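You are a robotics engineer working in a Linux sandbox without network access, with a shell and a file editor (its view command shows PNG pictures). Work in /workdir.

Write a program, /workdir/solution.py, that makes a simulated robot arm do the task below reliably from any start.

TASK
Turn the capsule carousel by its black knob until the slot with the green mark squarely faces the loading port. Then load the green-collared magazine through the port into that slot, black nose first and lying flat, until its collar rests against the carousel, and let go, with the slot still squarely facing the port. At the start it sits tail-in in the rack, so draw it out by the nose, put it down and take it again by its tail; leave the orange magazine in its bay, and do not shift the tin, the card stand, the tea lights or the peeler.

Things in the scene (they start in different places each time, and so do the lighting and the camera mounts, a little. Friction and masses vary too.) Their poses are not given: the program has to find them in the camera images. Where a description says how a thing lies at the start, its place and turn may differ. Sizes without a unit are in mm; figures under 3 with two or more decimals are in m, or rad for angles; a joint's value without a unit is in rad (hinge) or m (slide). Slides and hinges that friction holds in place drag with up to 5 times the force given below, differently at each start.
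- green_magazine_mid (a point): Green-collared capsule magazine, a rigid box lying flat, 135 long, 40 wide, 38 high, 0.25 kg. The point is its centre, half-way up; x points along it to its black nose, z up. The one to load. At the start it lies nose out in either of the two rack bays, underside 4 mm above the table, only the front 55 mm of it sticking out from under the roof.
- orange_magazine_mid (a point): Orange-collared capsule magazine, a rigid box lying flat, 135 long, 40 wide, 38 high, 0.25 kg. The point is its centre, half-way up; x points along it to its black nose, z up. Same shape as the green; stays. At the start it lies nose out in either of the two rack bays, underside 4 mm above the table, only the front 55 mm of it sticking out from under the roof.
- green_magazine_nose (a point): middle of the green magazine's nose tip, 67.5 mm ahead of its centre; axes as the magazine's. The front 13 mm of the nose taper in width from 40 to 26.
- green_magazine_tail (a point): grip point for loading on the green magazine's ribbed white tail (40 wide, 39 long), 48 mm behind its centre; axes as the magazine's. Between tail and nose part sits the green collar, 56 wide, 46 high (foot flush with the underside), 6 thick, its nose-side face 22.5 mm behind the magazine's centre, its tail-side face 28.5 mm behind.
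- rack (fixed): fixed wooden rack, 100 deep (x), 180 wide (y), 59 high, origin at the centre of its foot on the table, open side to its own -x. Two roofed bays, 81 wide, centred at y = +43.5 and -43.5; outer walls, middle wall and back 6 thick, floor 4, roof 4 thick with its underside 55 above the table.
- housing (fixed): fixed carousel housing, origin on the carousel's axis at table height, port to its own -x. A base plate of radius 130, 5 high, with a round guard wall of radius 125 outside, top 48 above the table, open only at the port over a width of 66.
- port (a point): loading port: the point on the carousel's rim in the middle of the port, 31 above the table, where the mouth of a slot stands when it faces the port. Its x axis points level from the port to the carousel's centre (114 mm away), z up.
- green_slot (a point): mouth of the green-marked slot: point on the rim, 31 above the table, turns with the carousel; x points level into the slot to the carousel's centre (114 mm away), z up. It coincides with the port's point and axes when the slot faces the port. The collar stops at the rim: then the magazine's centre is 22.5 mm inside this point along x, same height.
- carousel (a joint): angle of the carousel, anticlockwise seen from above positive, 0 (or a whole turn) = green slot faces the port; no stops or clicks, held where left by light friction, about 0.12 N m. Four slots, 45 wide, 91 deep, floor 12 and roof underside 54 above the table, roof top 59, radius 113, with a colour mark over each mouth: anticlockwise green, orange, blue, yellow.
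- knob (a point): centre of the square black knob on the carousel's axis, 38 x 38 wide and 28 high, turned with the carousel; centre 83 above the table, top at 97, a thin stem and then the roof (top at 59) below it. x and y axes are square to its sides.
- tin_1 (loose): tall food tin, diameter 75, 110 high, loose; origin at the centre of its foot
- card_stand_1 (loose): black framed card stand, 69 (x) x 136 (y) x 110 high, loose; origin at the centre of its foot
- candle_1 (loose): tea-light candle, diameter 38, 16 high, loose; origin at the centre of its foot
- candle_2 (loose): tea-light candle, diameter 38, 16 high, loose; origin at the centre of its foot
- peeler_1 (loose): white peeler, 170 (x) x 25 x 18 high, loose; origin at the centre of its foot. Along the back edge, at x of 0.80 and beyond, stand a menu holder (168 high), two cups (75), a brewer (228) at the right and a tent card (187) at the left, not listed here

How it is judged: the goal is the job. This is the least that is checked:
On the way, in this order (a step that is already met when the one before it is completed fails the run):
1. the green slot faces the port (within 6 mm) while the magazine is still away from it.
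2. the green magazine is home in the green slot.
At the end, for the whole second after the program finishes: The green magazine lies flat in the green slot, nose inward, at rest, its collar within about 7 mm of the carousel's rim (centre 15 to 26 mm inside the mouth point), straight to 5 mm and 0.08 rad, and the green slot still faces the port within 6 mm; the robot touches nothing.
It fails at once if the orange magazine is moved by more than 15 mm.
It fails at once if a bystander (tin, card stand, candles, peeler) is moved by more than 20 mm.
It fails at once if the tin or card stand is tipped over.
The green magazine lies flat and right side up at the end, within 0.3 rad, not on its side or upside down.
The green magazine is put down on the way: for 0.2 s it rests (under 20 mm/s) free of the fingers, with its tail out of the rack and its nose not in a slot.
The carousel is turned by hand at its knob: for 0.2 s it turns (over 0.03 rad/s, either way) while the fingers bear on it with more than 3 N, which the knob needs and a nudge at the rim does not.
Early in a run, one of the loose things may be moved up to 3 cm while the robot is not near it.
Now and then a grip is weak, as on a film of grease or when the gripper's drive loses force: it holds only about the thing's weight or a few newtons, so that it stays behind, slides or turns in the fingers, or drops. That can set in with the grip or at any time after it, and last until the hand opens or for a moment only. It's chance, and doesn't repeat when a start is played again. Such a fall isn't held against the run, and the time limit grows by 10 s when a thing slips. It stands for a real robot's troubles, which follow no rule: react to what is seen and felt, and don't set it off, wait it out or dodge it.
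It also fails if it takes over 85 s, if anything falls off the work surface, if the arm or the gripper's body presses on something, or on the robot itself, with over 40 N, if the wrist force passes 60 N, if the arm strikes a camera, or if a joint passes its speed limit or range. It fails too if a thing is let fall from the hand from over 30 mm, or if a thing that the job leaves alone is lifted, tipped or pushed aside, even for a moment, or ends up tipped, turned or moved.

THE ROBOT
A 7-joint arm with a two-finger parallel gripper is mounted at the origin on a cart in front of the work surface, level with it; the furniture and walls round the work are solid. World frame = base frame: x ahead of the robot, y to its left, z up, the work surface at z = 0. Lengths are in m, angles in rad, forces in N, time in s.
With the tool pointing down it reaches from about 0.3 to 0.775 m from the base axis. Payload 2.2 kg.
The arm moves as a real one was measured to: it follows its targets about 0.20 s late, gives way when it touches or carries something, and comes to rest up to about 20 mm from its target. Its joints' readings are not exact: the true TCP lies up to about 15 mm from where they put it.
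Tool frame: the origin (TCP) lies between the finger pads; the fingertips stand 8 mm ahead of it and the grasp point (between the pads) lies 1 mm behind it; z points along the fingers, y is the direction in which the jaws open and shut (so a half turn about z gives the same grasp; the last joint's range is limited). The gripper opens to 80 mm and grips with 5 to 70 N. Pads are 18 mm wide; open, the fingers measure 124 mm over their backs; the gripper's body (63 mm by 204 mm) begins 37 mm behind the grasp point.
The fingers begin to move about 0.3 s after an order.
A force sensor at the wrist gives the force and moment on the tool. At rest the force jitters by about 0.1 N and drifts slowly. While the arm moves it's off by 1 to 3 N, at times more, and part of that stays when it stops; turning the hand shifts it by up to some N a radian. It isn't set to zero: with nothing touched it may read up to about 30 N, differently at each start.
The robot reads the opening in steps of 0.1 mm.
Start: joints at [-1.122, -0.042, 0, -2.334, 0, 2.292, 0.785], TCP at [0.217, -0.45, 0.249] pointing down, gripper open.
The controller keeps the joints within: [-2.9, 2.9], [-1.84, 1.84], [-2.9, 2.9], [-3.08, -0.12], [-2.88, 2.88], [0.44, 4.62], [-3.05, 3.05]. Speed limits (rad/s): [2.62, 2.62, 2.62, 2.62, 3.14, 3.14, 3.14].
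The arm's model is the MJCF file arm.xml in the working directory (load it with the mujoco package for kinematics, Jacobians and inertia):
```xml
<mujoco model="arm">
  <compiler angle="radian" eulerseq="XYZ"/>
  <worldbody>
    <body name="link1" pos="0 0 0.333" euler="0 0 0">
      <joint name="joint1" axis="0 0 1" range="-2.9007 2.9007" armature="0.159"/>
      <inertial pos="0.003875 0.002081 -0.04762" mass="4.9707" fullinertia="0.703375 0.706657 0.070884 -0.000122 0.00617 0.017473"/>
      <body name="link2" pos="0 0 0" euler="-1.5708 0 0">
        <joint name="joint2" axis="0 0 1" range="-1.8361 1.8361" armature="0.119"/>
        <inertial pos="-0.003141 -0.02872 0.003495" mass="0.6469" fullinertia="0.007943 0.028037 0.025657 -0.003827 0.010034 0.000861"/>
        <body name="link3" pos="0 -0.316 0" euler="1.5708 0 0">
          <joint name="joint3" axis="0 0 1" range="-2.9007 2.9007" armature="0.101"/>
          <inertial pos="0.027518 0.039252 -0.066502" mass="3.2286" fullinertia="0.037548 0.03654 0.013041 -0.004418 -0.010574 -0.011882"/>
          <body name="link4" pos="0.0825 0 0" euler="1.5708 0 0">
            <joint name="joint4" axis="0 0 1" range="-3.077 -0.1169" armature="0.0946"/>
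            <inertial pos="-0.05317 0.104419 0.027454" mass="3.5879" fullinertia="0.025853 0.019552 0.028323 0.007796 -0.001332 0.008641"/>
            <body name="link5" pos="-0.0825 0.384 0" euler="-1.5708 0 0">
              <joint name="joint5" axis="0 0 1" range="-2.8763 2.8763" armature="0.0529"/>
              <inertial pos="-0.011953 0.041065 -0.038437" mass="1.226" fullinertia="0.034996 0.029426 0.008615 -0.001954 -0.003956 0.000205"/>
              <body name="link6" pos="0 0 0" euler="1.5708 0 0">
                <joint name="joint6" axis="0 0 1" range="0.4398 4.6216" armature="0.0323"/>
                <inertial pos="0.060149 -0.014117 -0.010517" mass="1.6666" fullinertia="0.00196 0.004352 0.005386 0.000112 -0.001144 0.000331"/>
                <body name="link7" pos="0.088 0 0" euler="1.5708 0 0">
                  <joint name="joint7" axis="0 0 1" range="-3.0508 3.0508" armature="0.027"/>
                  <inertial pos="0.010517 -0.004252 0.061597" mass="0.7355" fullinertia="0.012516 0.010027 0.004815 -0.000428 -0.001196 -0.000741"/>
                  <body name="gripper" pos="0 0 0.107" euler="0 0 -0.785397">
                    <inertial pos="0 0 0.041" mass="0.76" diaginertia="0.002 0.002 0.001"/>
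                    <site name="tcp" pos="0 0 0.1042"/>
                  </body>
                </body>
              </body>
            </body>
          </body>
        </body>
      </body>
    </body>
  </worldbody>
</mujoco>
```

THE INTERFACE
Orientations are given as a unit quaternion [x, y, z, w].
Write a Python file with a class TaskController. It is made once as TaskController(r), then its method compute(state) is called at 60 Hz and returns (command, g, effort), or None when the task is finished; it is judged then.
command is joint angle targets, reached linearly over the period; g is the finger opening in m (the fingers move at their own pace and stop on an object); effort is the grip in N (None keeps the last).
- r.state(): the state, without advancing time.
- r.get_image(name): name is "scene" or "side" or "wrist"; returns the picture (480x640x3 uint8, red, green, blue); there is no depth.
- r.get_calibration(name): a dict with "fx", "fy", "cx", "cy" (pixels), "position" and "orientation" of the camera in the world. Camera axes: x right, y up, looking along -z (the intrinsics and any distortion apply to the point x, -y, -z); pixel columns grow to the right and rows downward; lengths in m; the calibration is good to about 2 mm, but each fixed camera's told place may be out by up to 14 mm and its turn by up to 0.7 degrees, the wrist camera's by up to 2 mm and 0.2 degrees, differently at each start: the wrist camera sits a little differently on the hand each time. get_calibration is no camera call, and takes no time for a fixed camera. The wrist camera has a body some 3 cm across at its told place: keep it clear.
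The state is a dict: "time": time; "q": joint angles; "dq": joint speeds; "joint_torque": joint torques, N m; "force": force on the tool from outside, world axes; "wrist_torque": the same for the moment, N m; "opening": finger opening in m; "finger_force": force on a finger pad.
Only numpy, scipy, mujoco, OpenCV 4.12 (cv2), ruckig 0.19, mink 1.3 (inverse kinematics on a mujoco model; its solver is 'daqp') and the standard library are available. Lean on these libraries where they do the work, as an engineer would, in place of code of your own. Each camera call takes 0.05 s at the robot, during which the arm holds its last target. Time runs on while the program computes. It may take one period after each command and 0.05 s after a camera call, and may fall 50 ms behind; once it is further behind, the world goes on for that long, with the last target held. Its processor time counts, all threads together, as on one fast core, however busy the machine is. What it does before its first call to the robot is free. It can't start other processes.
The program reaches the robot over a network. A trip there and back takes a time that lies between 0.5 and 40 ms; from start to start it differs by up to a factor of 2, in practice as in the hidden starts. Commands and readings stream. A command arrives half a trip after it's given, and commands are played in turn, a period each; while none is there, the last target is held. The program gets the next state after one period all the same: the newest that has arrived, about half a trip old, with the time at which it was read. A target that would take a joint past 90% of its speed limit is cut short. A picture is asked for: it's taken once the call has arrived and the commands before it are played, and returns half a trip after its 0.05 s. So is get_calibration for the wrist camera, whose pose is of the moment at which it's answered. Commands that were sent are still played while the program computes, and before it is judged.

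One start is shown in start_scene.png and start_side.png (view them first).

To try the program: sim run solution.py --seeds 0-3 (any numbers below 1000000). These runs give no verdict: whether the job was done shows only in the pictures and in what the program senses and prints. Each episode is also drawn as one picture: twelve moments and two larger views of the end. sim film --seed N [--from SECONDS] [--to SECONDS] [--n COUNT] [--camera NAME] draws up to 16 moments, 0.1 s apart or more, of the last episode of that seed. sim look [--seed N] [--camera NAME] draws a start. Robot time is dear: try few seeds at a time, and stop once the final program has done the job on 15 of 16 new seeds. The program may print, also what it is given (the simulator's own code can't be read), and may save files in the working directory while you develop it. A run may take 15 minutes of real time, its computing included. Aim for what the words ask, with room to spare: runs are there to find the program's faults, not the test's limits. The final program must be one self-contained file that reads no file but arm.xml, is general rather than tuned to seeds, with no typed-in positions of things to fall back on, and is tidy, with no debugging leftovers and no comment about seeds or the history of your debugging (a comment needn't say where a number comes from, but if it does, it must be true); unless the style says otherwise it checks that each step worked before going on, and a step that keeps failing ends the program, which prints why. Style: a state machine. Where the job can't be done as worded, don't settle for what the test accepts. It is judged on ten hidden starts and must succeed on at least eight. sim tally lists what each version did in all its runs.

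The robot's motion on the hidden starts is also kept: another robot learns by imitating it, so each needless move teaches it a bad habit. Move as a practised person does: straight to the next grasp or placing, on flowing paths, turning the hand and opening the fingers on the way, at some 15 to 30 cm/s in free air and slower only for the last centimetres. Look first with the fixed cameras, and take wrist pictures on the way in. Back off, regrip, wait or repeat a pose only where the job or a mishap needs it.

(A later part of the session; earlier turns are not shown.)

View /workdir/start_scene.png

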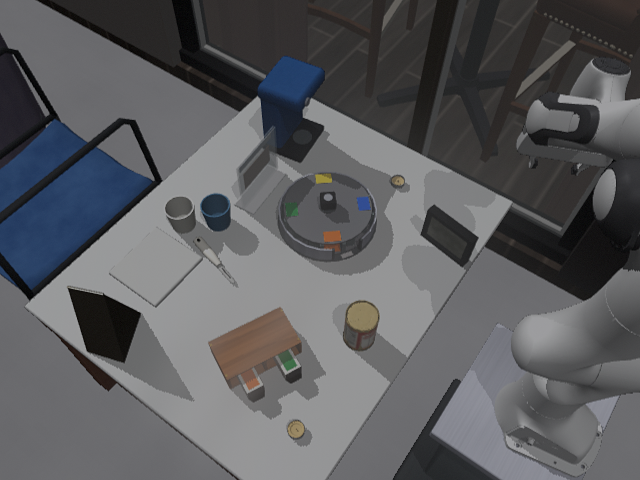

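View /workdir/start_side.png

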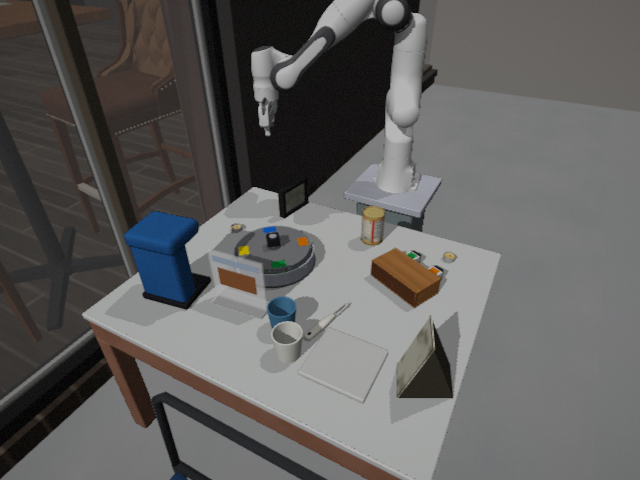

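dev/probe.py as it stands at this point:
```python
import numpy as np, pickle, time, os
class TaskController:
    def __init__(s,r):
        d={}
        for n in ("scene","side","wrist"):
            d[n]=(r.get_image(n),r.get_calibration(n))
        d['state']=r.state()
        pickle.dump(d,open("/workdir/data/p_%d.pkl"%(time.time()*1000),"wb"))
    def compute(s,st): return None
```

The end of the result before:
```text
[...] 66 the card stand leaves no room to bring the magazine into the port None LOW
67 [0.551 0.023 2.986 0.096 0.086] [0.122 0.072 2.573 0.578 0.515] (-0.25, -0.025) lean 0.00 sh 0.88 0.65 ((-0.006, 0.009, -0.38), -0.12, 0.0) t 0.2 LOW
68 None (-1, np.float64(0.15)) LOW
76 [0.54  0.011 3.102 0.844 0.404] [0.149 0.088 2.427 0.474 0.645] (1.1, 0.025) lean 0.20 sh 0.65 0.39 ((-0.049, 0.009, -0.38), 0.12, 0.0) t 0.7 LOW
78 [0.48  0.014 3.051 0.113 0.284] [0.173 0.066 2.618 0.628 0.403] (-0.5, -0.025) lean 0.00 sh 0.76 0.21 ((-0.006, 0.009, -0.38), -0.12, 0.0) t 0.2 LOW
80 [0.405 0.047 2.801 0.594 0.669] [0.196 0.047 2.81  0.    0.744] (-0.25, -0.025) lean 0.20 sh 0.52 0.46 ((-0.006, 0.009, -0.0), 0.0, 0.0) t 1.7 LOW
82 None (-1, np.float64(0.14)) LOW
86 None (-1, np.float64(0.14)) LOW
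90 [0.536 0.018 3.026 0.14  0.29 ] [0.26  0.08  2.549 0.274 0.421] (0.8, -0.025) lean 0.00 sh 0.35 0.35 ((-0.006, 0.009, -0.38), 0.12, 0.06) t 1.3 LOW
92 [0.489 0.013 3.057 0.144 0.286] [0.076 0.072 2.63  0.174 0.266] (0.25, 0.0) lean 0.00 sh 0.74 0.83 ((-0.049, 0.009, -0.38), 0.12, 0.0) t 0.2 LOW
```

```bash
cd /workdir/dev; cat > syn.py <<'E'
exec(open('tp.py').read().split('def one')[0])
rng=np.random.default_rng(1); L=[l for l in L if len(l['by']['tea light'])==2]
def feats(l):
    b=l['by']; t=b['tin'][0]; c=b['card stand'][0][:2]; a=l['axis']; r=l['rack'][:2]; n=np.linalg.norm; cs=sorted(b['tea light'],key=lambda x:x[1])
    return np.array([n(t-a),n(t-r),n(c-a),n(c-t),n(a-r),n(cs[0]-a),n(cs[0]-c),n(cs[1]-r),n(cs[1]-t),n(t-l['mag'][:2]),n(cs[1]-l['mag'][:2])])
mn=np.min([feats(l) for l in L],0); S=[]
while len(S)<500:
    p=[L[i] for i in rng.integers(len(L),size=6)]; cs=lambda l,k:sorted(l['by']['tea light'],key=lambda x:x[1])[k]
    l=dict(axis=p[0]['axis'],port=p[0]['port'],rack=p[1]['rack'],mag=p[1]['mag'],by={'tin':p[2]['by']['tin'],'card stand':p[3]['by']['card stand'],'tea light':[cs(p[4],0),cs(p[5],1)]})
    if np.all(feats(l)>=mn): S.append(l)
def one(n):
    l=S[n]; B=Belief(arm,{k:d[k][1] for k in ('scene','side','wrist')},d['state']['q'])
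    for k in('axis','port','rack'): B.reset(k,l[k])
    P,R=B.pose('rack'); bay=np.sign(((l['mag'][:3]-P)@R)[1]); W=world_solids(B,l['by'],bay); m=l['mag'][:5]; p=run(plan_job(W,B,m)); tag='ok'
    if p.slide: p=run(plan_job(W,B,slid(m,p.slide[1]))); tag='slide'
    if p.obstacle:
        al=Planner(W,Solids(magazine_blocks('magazine',(np.zeros(3),np.eye(3)))))
        fit=max(al.tightest(np.array([in_port(B,x,s) for x in np.linspace(entry_depth(s),HOME_DEPTH,12)]),ignore=CAROUSEL)[0] for s in (0,.25,-.25,.38,-.38))
        tag+=': '+p.obstacle+(' [lane blocked]' if fit<.1 else ' [hand]')
    return tag
from multiprocessing import Pool
with Pool(4) as p_: r=p_.map(one,range(len(S)),5)
for k,v in Counter(r).most_common(): print(v,k,[i for i,x in enumerate(r) if x==k][:6])
C.pickle.dump(S,open('data/syn.pkl','wb'))
E
time python syn.py
```

```text
464 ok [0, 2, 3, 4, 5, 6]
16 ok: the tin leaves no room to bring the magazine into the port [hand] [1, 14, 22, 61, 71, 115]
6 ok: the card stand leaves no room to bring the magazine into the port [hand] [17, 81, 144, 318, 396, 412]
6 ok: the tin leaves no room to bring the magazine into the port [lane blocked] [25, 143, 183, 284, 309, 379]
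6 slide [163, 229, 263, 313, 386, 408]
1 ok: the arm's reach leaves no room to carry the magazine by its nose [hand] [129]
1 ok: the tin leaves no room to carry the magazine by its nose [hand] [476]

real	0m25.588s
user	1m38.194s
sys	0m0.205s
```

```bash
cd /workdir/dev; cat > syn2.py <<'E'
exec(open('tp.py').read().split('def one')[0]); S=C.pickle.load(open('data/syn.pkl','rb'))
def setup(l):
    B=Belief(arm,{k:d[k][1] for k in ('scene','side','wrist')},d['state']['q'])
    for k in('axis','port','rack'): B.reset(k,l[k])
    P,R=B.pose('rack'); return B,world_solids(B,l['by'],np.sign(((l['mag'][:3]-P)@R)[1]))
def one(n):
    global MIDDLE_GRIPS,TAIL_GRIPS,STARTED_DEPTH
    l=S[n]; B,W=setup(l); a=run(choose_resting_place(W,B))
    if a[0]>=0.1: return
    ob=l['by'][a[1]][0] if a[1] in('tin','card stand') else np.zeros(2); rel=(np.r_[ob[:2]-l['axis'],0]@attitude(l['port']))[:2]*1e3
    keep=MIDDLE_GRIPS,TAIL_GRIPS,STARTED_DEPTH; o=[]
    for M,T,D in ((keep[0]+((-.006,.012,-.6),),keep[1]+((-.049,.012,-.6),),.046),(keep[0]+((.008,.012,-.38),),keep[1]+((-.049,.012,-.6),),.046)):
        MIDDLE_GRIPS,TAIL_GRIPS,STARTED_DEPTH=M,T,D; o.append('%.2f'%run(choose_resting_place(W,B))[0])
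    MIDDLE_GRIPS,TAIL_GRIPS,STARTED_DEPTH=keep
    return '%d %.2f %s %s last %.2f  %s'%(n,a[0],a[1],rel.round(),choose_last_grip(W,B,in_port(B,.046))[0],o)
from multiprocessing import Pool
with Pool(4) as p_: print('\n'.join(x for x in p_.map(one,range(len(S)),5) if x))
E
python syn2.py
```

```text
1 -1.89 tin [213.  76.] last -0.91  ['-1.89', '-0.60']
14 -2.31 tin [233.  68.] last 0.07  ['-2.31', '-0.71']
17 -0.65 card stand [180. 160.] last -0.65  ['-0.65', '-0.65']
22 -0.96 tin [242. -44.] last 0.42  ['-0.96', '-0.96']
25 -2.62 tin [216. -12.] last -0.72  ['-2.62', '-2.62']
61 -1.08 tin [251. -40.] last 0.98  ['-1.08', '-0.72']
71 -0.90 tin [259. -17.] last 1.00  ['-0.90', '-0.19']
81 -0.16 card stand [181. 151.] last -0.16  ['-0.16', '-0.16']
115 -1.18 tin [274.  60.] last 1.00  ['-1.18', '0.40']
138 -0.25 tin [273.  34.] last 1.00  ['0.28', '0.56']
143 -1.90 tin [228.  23.] last -0.37  ['-1.90', '-1.90']
144 -1.50 card stand [231. 108.] last -0.87  ['-1.50', '-1.50']
147 0.09 tin [287.  81.] last 1.00  ['0.09', '0.18']
177 0.01 card stand [140. 173.] last 0.01  ['0.01', '0.01']
183 -2.82 tin [217.  -0.] last -0.67  ['-2.82', '-2.82']
200 -0.41 tin [256.  52.] last 1.00  ['-0.41', '-0.37']
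284 -1.88 tin [210.  50.] last -1.55  ['-1.88', '-1.88']
309 -2.39 tin [225.  -7.] last -0.13  ['-2.39', '-2.39']
318 -0.23 card stand [243. 143.] last -0.13  ['0.29', '0.29']
331 -1.89 tin [213.  76.] last -0.91  ['-1.89', '-0.60']
345 -1.94 tin [225. -53.] last -0.61  ['-1.94', '-0.75']
368 -0.26 tin [273.   7.] last 1.00  ['-0.26', '0.25']
379 -1.91 tin [214. -37.] last -1.31  ['-1.91', '-1.91']
396 -1.11 card stand [192. 147.] last -1.11  ['-1.11', '-1.11']
412 -1.19 card stand [222. 139.] last -1.09  ['-1.19', '-1.19']
423 -0.93 tin [262.  10.] last 1.00  ['-0.93', '-0.11']
448 -0.30 tin [272. -27.] last 1.00  ['0.11', '0.52']
455 -0.50 tin [261.  49.] last 1.00  ['-0.50', '-0.01']
474 -0.81 tin [240. -48.] last 0.31  ['-0.81', '-0.81']
496 -1.90 tin [222. -70.] last -0.48  ['-1.90', '-0.48']
```

```bash
cd /workdir; md5sum solution.py; sim run solution.py --seeds 600-607 | grep -v -e survey -e 'printed' -e take_knob -e drawn -e find_mag -e turn_knob; sim tally | tail -1
```

```text
5b4b038196bc2971b677c53e4e7c2542  solution.py
seed 600: ran (21.16 s)
  peaks (forces smoothed over 0.04 s; joint_speed as a share of its limit): {'wrist_N': 7.2, 'joint_speed': 0.58}
      6.1 s  the green slot is +0.7 mm from the port
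      6.7 s  take_nose
      7.7 s  the green slot is +0.6 mm from the port
     10.1 s  carry
     14.1 s  take_tail
     15.6 s  load
     18.6 s  look_over
     19.8 s  the collar is 1.2 mm from the rim
     19.8 s  the green slot is +0.6 mm from the port
     19.8 s  done
seed 601: ran (22.31 s)
  peaks (forces smoothed over 0.04 s; joint_speed as a share of its limit): {'wrist_N': 7.92, 'joint_speed': 0.54}
      5.8 s  the green slot is +0.5 mm from the port
      6.4 s  take_nose
      7.4 s  the green slot is +0.4 mm from the port
     10.2 s  carry
     15.0 s  take_tail
     16.8 s  load
     19.8 s  look_over
     21.0 s  the collar is 1.3 mm from the rim
     21.0 s  the green slot is +0.8 mm from the port
     21.0 s  done
seed 602: ran (21.97 s, 0.05 s of it while the program computed)
  peaks (forces smoothed over 0.04 s; joint_speed as a share of its limit): {'wrist_N': 5.99, 'joint_speed': 0.49}
      5.6 s  the green slot is -0.7 mm from the port
      6.2 s  take_nose
      7.2 s  the green slot is -0.6 mm from the port
      9.9 s  carry
     14.4 s  take_tail
     16.2 s  load
     19.2 s  look_over
     20.6 s  the collar is 1.5 mm from the rim
     20.6 s  the green slot is -0.3 mm from the port
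     20.6 s  done
seed 603: ran (22.04 s)
  peaks (forces smoothed over 0.04 s; joint_speed as a share of its limit): {'wrist_N': 6.19, 'joint_speed': 0.58}
      5.3 s  the green slot is -0.7 mm from the port
      5.9 s  take_nose
      6.9 s  the green slot is -0.5 mm from the port
     10.0 s  carry
     14.7 s  take_tail
     16.5 s  load
     19.5 s  look_over
     20.7 s  the collar is 1.1 mm from the rim
     20.7 s  the green slot is -0.3 mm from the port
     20.7 s  done
seed 604: ran (21.28 s)
  peaks (forces smoothed over 0.04 s; joint_speed as a share of its limit): {'wrist_N': 8.16, 'joint_speed': 0.56}
      5.6 s  the green slot is +0.8 mm from the port
      6.2 s  take_nose
      7.3 s  the green slot is +0.7 mm from the port
      9.6 s  carry
     13.2 s  take_tail
     15.2 s  load
     18.6 s  look_over
     20.0 s  the collar is 1.2 mm from the rim
     20.0 s  the green slot is +0.1 mm from the port
     20.0 s  done
seed 605: ran (24.2 s, 0.06 s of it while the program computed)
  peaks (forces smoothed over 0.04 s; joint_speed as a share of its limit): {'wrist_N': 9.57, 'joint_speed': 0.64}
      6.9 s  the green slot is -1.3 mm from the port
      7.5 s  take_nose
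      8.6 s  the green slot is -1.1 mm from the port
     10.9 s  carry
     16.3 s  take_tail
     18.1 s  load
     21.5 s  look_over
     22.9 s  the collar is 1.4 mm from the rim
     22.9 s  the green slot is -0.9 mm from the port
     22.9 s  done
seed 606: ran (22.69 s, 0.05 s of it while the program computed)
  peaks (forces smoothed over 0.04 s; joint_speed as a share of its limit): {'wrist_N': 7.98, 'joint_speed': 0.53}
      6.0 s  the green slot is -1.3 mm from the port
      6.5 s  take_nose
      7.5 s  the green slot is -0.8 mm from the port
     10.4 s  carry
     14.9 s  take_tail
     16.9 s  load
     20.0 s  look_over
     21.4 s  the collar is 1.0 mm from the rim
     21.4 s  the green slot is -0.5 mm from the port
     21.4 s  done
seed 607: ran (28.13 s)
  peaks (forces smoothed over 0.04 s; joint_speed as a share of its limit): {'wrist_N': 8.44, 'joint_speed': 0.59}
      6.7 s  the green slot is -0.7 mm from the port
      7.3 s  take_nose
      7.4 s  slide_out
     12.9 s  look_over
     14.1 s  take_tail
     14.2 s  take_nose
     17.2 s  carry
     21.0 s  take_tail
     22.5 s  load
     25.6 s  look_over
     26.8 s  the collar is 1.4 mm from the rim
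     26.8 s  the green slot is -0.7 mm from the port
     26.8 s  done
8 run
version 17, solution.py as it stands: 8 runs, on seeds 600-607; peak wrist force 10 N, highest fall 0 mm, largest shift of a thing to be left alone 0 mm
```

```bash
cd /workdir; sim run solution.py --seeds 608-615 | grep -v -e survey -e 'printed' -e take_knob -e drawn -e find_mag -e turn_knob; sim tally | tail -1; python - <<'E'
import cv2,glob,numpy as np,os
T=[]
for s in range(600,616):
    im=cv2.imread(max(glob.glob('pics/film_*_%d.png'%s),key=os.path.getmtime)); a=cv2.resize(im[675+130:,120:480],(225,200)); b=cv2.resize(im[675+130:675+400,720:1080],(250,200))
    T.append(cv2.putText(np.hstack([a,b]),str(s),(3,18),0,.6,(255,0,255),2))
cv2.imwrite('pics/z.png',np.vstack([np.hstack(T[i:i+4]) for i in range(0,16,4)]))
E
```

View /workdir/pics/z.png

```text
seed 608: ran (21.02 s, 0.05 s of it while the program computed)
  peaks (forces smoothed over 0.04 s; joint_speed as a share of its limit): {'wrist_N': 7.29, 'joint_speed': 0.64}
      5.5 s  the green slot is +1.1 mm from the port
      6.1 s  take_nose
      7.3 s  the green slot is +1.1 mm from the port
      9.4 s  carry
     13.5 s  take_tail
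     15.2 s  load
     18.3 s  look_over
     19.7 s  the collar is 1.4 mm from the rim
     19.7 s  the green slot is +1.1 mm from the port
     19.7 s  done
seed 609: ran (25.92 s, 0.05 s of it while the program computed)
  peaks (forces smoothed over 0.04 s; joint_speed as a share of its limit): {'wrist_N': 11.2, 'joint_speed': 0.55}
      5.9 s  the green slot is +1.0 mm from the port
      6.5 s  take_nose
      7.6 s  the green slot is +0.5 mm from the port
     10.6 s  carry
     15.5 s  take_tail
     17.3 s  load
     17.9 s  the magazine has slipped in the fingers
     19.8 s  take_tail
     20.4 s  load
     23.4 s  look_over
     24.6 s  the collar is 1.4 mm from the rim
     24.6 s  the green slot is +0.6 mm from the port
     24.6 s  done
seed 610: ran (21.83 s)
  peaks (forces smoothed over 0.04 s; joint_speed as a share of its limit): {'wrist_N': 8.65, 'joint_speed': 0.61}
      6.0 s  the green slot is -1.8 mm from the port
      6.5 s  take_nose
      7.7 s  the green slot is -1.3 mm from the port
      9.8 s  carry
     14.5 s  take_tail
     16.0 s  load
     19.3 s  look_over
     20.5 s  the collar is 1.4 mm from the rim
     20.5 s  the green slot is -1.1 mm from the port
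     20.5 s  done
seed 611: ran (25.2 s)
  peaks (forces smoothed over 0.04 s; joint_speed as a share of its limit): {'wrist_N': 9.12, 'joint_speed': 0.58}
      7.8 s  the green slot is -2.1 mm from the port
      8.3 s  the green slot is +0.2 mm from the port
      8.8 s  take_nose
      9.9 s  the green slot is +0.3 mm from the port
     12.8 s  carry
     17.3 s  take_tail
     19.1 s  load
     22.5 s  look_over
     23.9 s  the collar is 1.2 mm from the rim
     23.9 s  the green slot is +0.5 mm from the port
     23.9 s  done
seed 612: ran (8.89 s)
  peaks (forces smoothed over 0.04 s; joint_speed as a share of its limit): {'wrist_N': 8.25, 'joint_speed': 0.47}
      6.8 s  the green slot is -0.1 mm from the port
      7.4 s  take_nose
      7.4 s  gave up: the card stand leaves no room to bring the magazine into the port
seed 613: ran (22.02 s)
  peaks (forces smoothed over 0.04 s; joint_speed as a share of its limit): {'wrist_N': 10.69, 'joint_speed': 0.55}
      6.5 s  the green slot is +1.2 mm from the port
      7.1 s  take_nose
      8.2 s  the green slot is +0.6 mm from the port
     10.7 s  carry
     14.7 s  take_tail
     16.5 s  load
     19.5 s  look_over
     20.7 s  the collar is 1.3 mm from the rim
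     20.7 s  the green slot is +0.8 mm from the port
     20.7 s  done
seed 614: ran (7.87 s)
  peaks (forces smoothed over 0.04 s; joint_speed as a share of its limit): {'wrist_N': 5.88, 'joint_speed': 0.47}
      5.8 s  the green slot is -1.2 mm from the port
      6.4 s  take_nose
      6.4 s  gave up: the card stand leaves no room to bring the magazine into the port
seed 615: ran (32.97 s)
  peaks (forces smoothed over 0.04 s; joint_speed as a share of its limit): {'wrist_N': 19.01, 'joint_speed': 0.53}
      7.4 s  the green slot is -1.3 mm from the port
      8.0 s  take_nose
      9.1 s  the green slot is -1.1 mm from the port
     11.9 s  carry
     15.9 s  take_tail
     17.8 s  load
     18.4 s  the magazine has slipped in the fingers
     20.2 s  take_tail
     20.9 s  load
     24.6 s  look_over
     25.9 s  take_tail
     27.4 s  load
     30.4 s  look_over
     31.7 s  the collar is 1.3 mm from the rim
     31.7 s  the green slot is +1.3 mm from the port
     31.7 s  done
8 run
version 17, solution.py as it stands: 16 runs, on seeds 600-615; peak wrist force 19 N, highest fall 0 mm, largest shift of a thing to be left alone 0 mm
```

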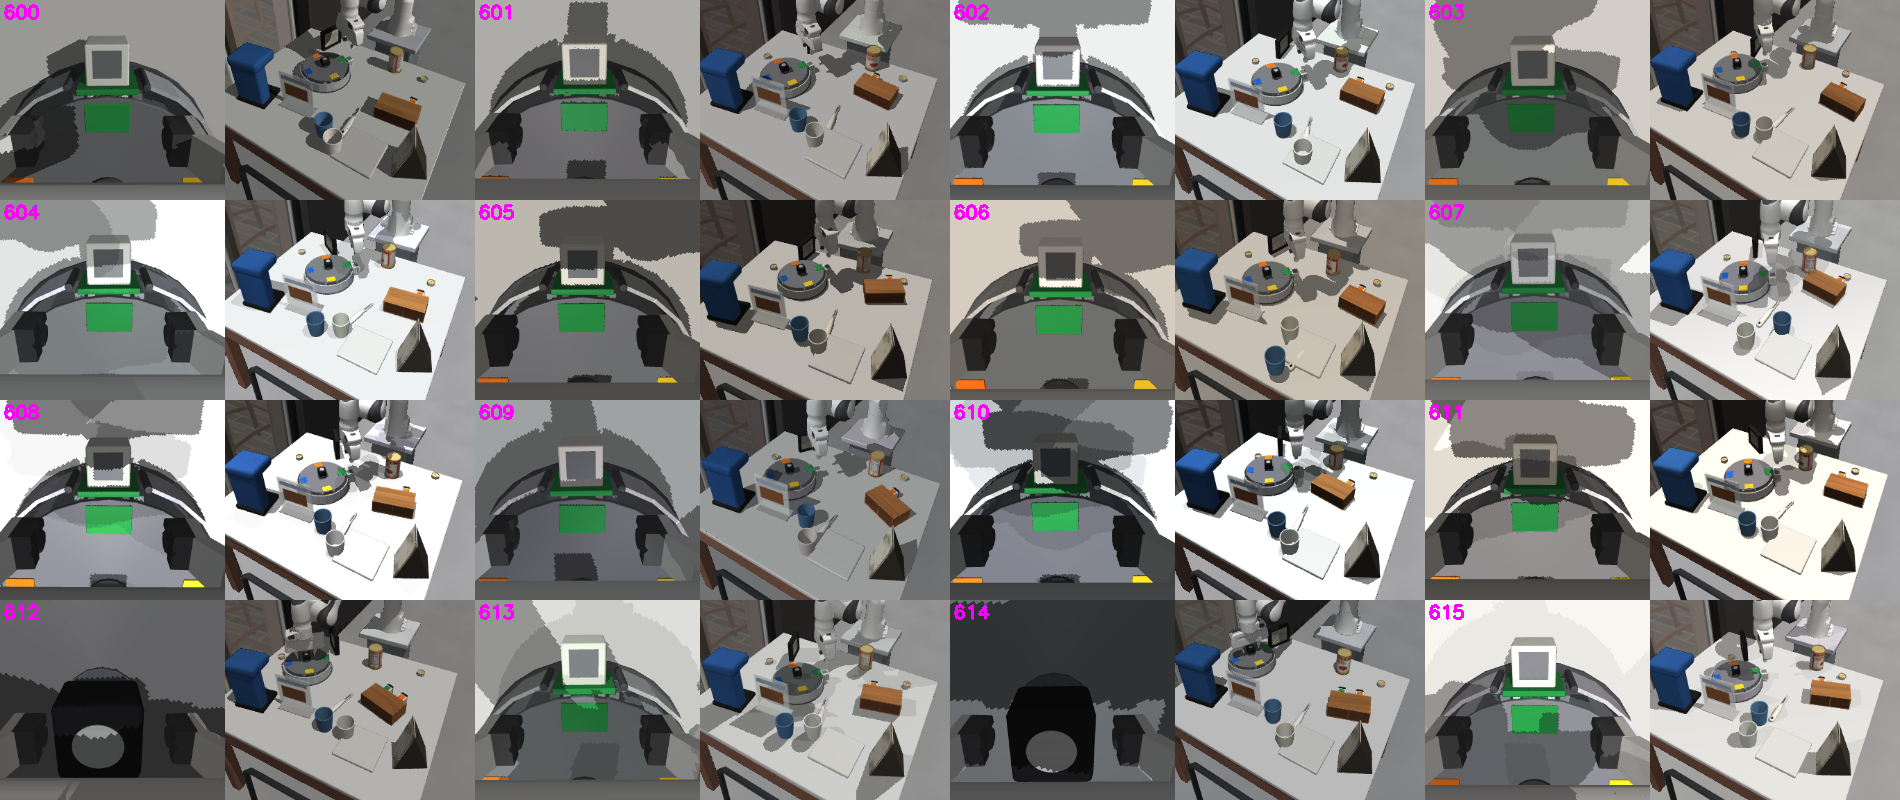

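```bash
cd /workdir; sim run dev/probe.py --seeds 612 | tail -1; sim run dev/probe.py --seeds 614 | tail -1; cd dev; python sv.py | tail -1 | cut -c1-100; cat > cs.py <<'E'
exec(open('tp.py').read().split('def one')[0]); ds=C.load(); T=[];U=[]
for n in (69,70,64,66,3,44):
    l=L[n]; B=Belief(arm,{k:d[k][1] for k in ('scene','side','wrist')},d['state']['q'])
    for k in('axis','port','rack'): B.reset(k,l[k])
    W=world_solids(B,l['by'],1); c=l['by']['card stand'][0]; A=attitude(l['port']); rel=lambda p:((np.r_[p[:2]-l['axis'],0]@A)[:2]*1e3).round()
    e=[rel(c[:2]+s*.068*heading(c[2]+np.pi/2)[:2]) for s in(1,-1)]
    print(n,'card ends',e,'lights',[rel(x) for x in l['by']['tea light']],run(choose_resting_place(W,B)))
    g=TAIL_GRIPS[0]; T.append(draw(W,hand_solids(.04,g),np.linspace(hand_on(in_port(B,-.005),g),hand_on(in_port(B,.09),g),200))[100:,160:])
    U.append(cv2.resize(np.clip(ds[n]['scene'][0][130:300,300:490]*1.3,0,255).astype(np.uint8),(320,290)))
C.save('z',np.vstack([np.hstack(T),np.hstack(U)]))
E
python cs.py
```

View /workdir/pics/z.png

```text
1 run
1 run
95 0.025172119999997022 [(64, 'p'), (65, 'p'), (66, 'p'), (67, 'p'), (68, 'p'), (69, 'p'), (70, 'p')
69 card ends [array([167., 222.]), array([179.,  87.])] lights [array([ 564., -184.]), array([-129.,  139.])] (-0.9080894160637301, 'card stand', (0.0, 0.0))
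70 card ends [array([281.,  83.]), array([145.,  74.])] lights [array([ 465., -502.]), array([117., 220.])] (-1.5220440297419449, 'card stand', (-0.25, -0.0))
64 card ends [array([299., 186.]), array([220.,  75.])] lights [array([ 558., -464.]), array([195.,  31.])] (-0.5413332710260829, 'card stand', (-0.25, 0.025))
66 card ends [array([243.,  91.]), array([208., -41.])] lights [array([-82., 158.]), array([ 524., -273.])] (-1.5184598787623047, 'card stand', (-0.25, 0.025))
3 card ends [array([209., 145.]), array([182.,  11.])] lights [array([609., -66.]), array([-123.,  126.])] (-1.4999999999999982, 'card stand', (0.0, 0.0))
44 card ends [array([175., 241.]), array([155., 107.])] lights [array([ 54., 212.]), array([ 477., -316.])] (0.047515382869119105, 'card stand', (0.0, 0.0))
```

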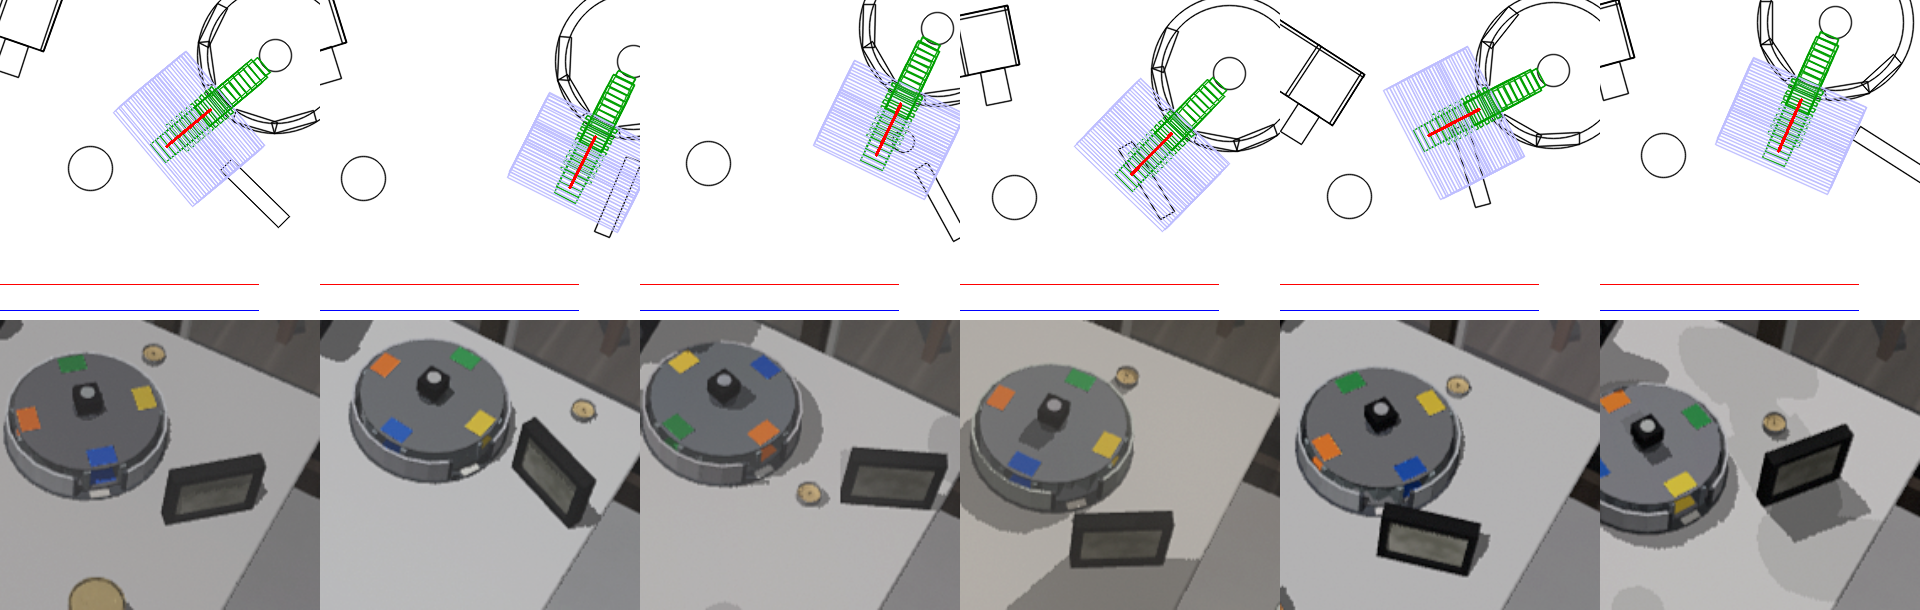

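```bash
cd /workdir; a=$(sim film --seed 609 --from 17.3 --to 18.0 --n 4 --camera wrist | awk '{print $2}'); b=$(sim film --seed 609 --from 20.4 --to 21.1 --n 4 --camera wrist | awk '{print $2}'); c=$(sim film --seed 615 --from 17.8 --to 18.5 --n 4 --camera wrist | awk '{print $2}'); d=$(sim film --seed 615 --from 20.9 --to 24.4 --n 8 --camera wrist | awk '{print $2}'); python - $a $b $c $d <<'E'
import cv2,sys,numpy as np
I=[cv2.imread(f) for f in sys.argv[1:]]; print([i.shape for i in I])
cv2.imwrite('pics/z.png',np.vstack([cv2.resize(np.clip(i*1.3,0,255).astype(np.uint8),(1700,int(i.shape[0]*1700/i.shape[1]))) for i in I]))
E
```

View /workdir/pics/z.png

```text
[(900, 1200, 3), (900, 1200, 3), (900, 1200, 3), (900, 1200, 3)]
```

```text
read_image /workdir/pics/z.png failed: ret.returncode=1, ret.stderr=b'convert: the picture is 1700x5100 pixels; each side may be at most 4096\n'
```

```bash
cd /workdir; python - <<'E'
import cv2,glob,os,numpy as np
F=sorted(glob.glob('pics/part_*'),key=os.path.getmtime)[-4:]; print(F); R=[]
for f in F[:3]:
    i=cv2.imread(f); R.append(np.hstack([i[y+220:y+450,x+150:x+450] for y in(0,450) for x in(0,600)]))
i=cv2.imread(F[3]); R.append(cv2.resize(i,(1200,900)))
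cv2.imwrite('pics/z.png',np.clip(np.vstack(R)*1.3,0,255).astype(np.uint8))
E
```

View /workdir/pics/z.png

```text
['pics/part_5_609.png', 'pics/part_6_609.png', 'pics/part_7_615.png', 'pics/part_8_615.png']
```

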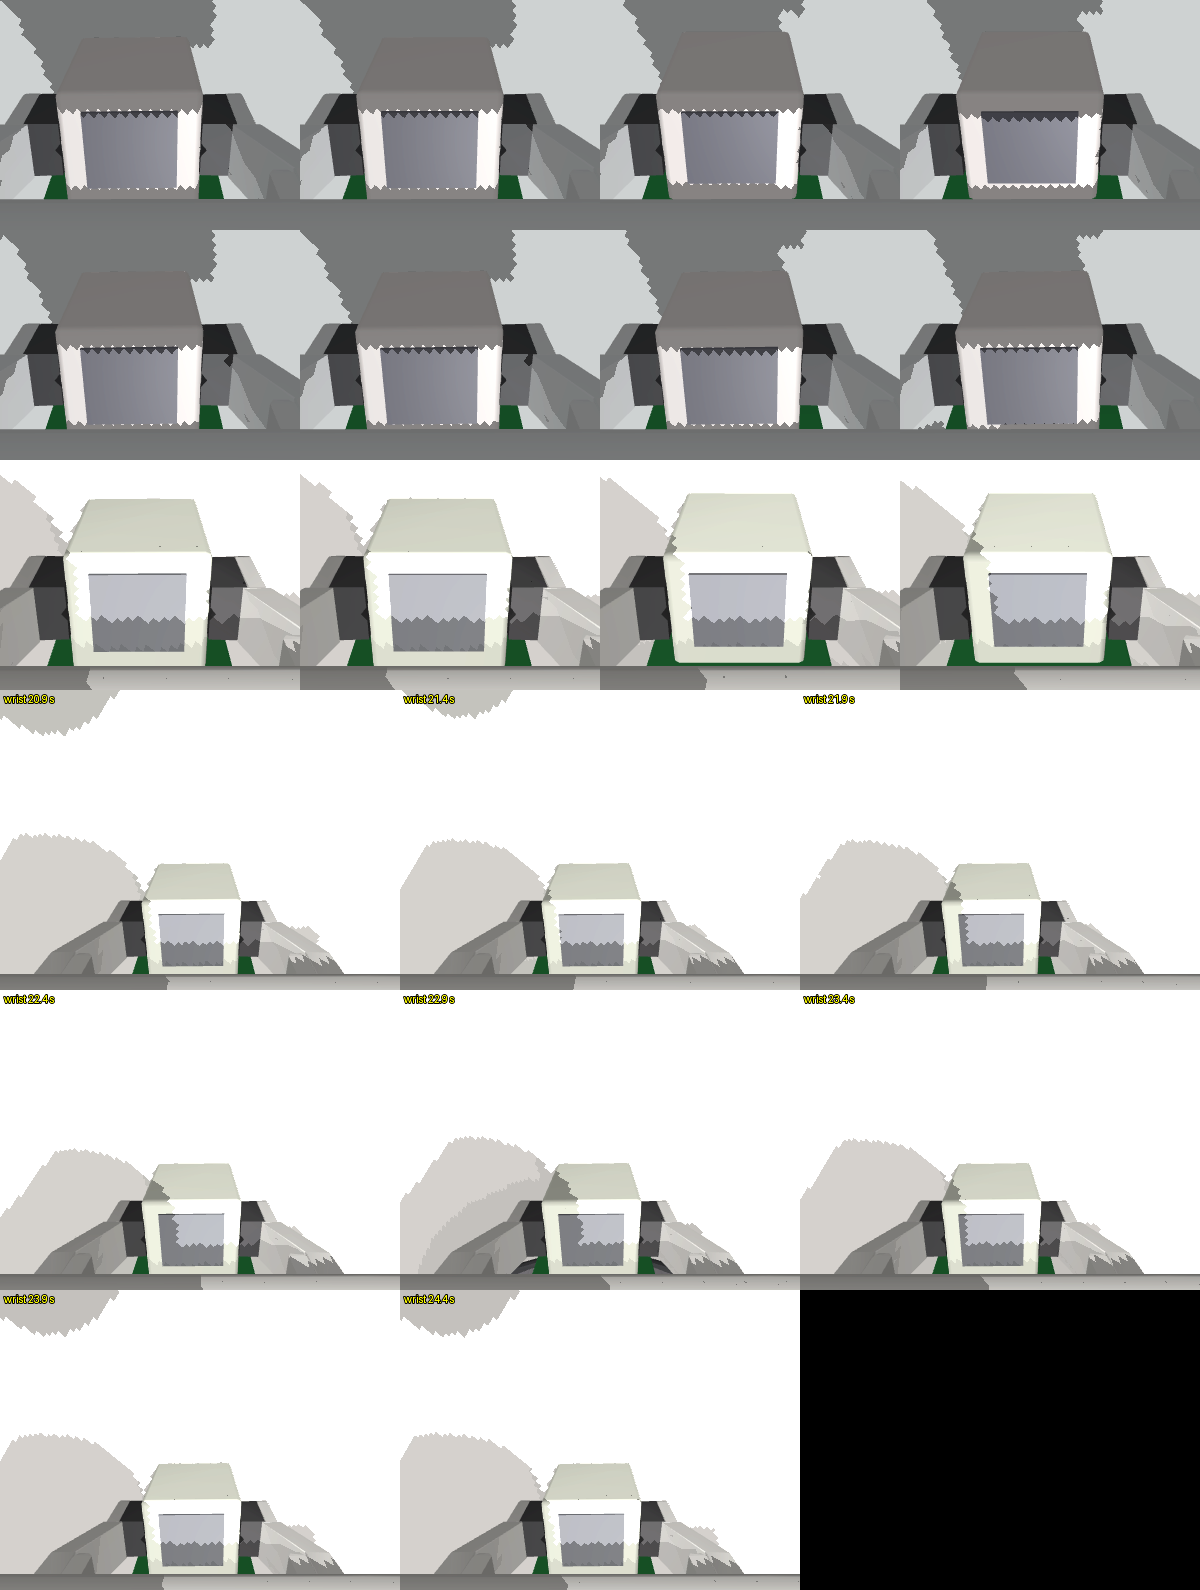

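```bash
cd /workdir; md5sum solution.py; grep -n -i -E 'seed|debug|pickle|open\(|todo|"#' solution.py; grep -n -E '^(import|from) |xml|print\(' solution.py; sim tally | tail -8
```

```text
5b4b038196bc2971b677c53e4e7c2542  solution.py
10:import time
11:from collections import Counter, deque, namedtuple
13:import cv2
14:import mujoco
15:import numpy as np
16:from ruckig import InputParameter, OutputParameter, Ruckig
17:from scipy.interpolate import BSpline, CubicHermiteSpline
18:from scipy.ndimage import grey_opening
19:from scipy.optimize import minimize
20:from scipy.spatial.transform import Rotation
92:        self.model = mujoco.MjModel.from_xml_path("arm.xml")
1248:        print(f"{self.state['time']:5.1f} s  {text}")
version 10, dev/logged.py: 1 runs, on seeds 105; peak wrist force 8 N, highest fall 0 mm, largest shift of a thing to be left alone 0 mm
version 11, solution.py: 4 runs, on seeds 200-203; peak wrist force 9 N, highest fall 0 mm, largest shift of a thing to be left alone 0 mm
version 12, dev/logged.py: 3 runs, on seeds 201-203; peak wrist force 9 N, highest fall 0 mm, largest shift of a thing to be left alone 0 mm
version 13, solution.py: 10 runs, on seeds 300-309; peak wrist force 12 N, highest fall 23 mm, largest shift of a thing to be left alone 2 mm
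version 14, dev/logged.py: 3 runs, on seeds 306,402-403; peak wrist force 12 N, highest fall 0 mm, largest shift of a thing to be left alone 0 mm
version 15, solution.py: 6 runs, on seeds 400-405; peak wrist force 21 N, highest fall 0 mm, largest shift of a thing to be left alone 0 mm
version 16, solution.py: 6 runs, on seeds 500-505; peak wrist force 12 N, highest fall 0 mm, largest shift of a thing to be left alone 0 mm
version 17, solution.py as it stands: 16 runs, on seeds 600-615; peak wrist force 19 N, highest fall 0 mm, largest shift of a thing to be left alone 0 mm
```

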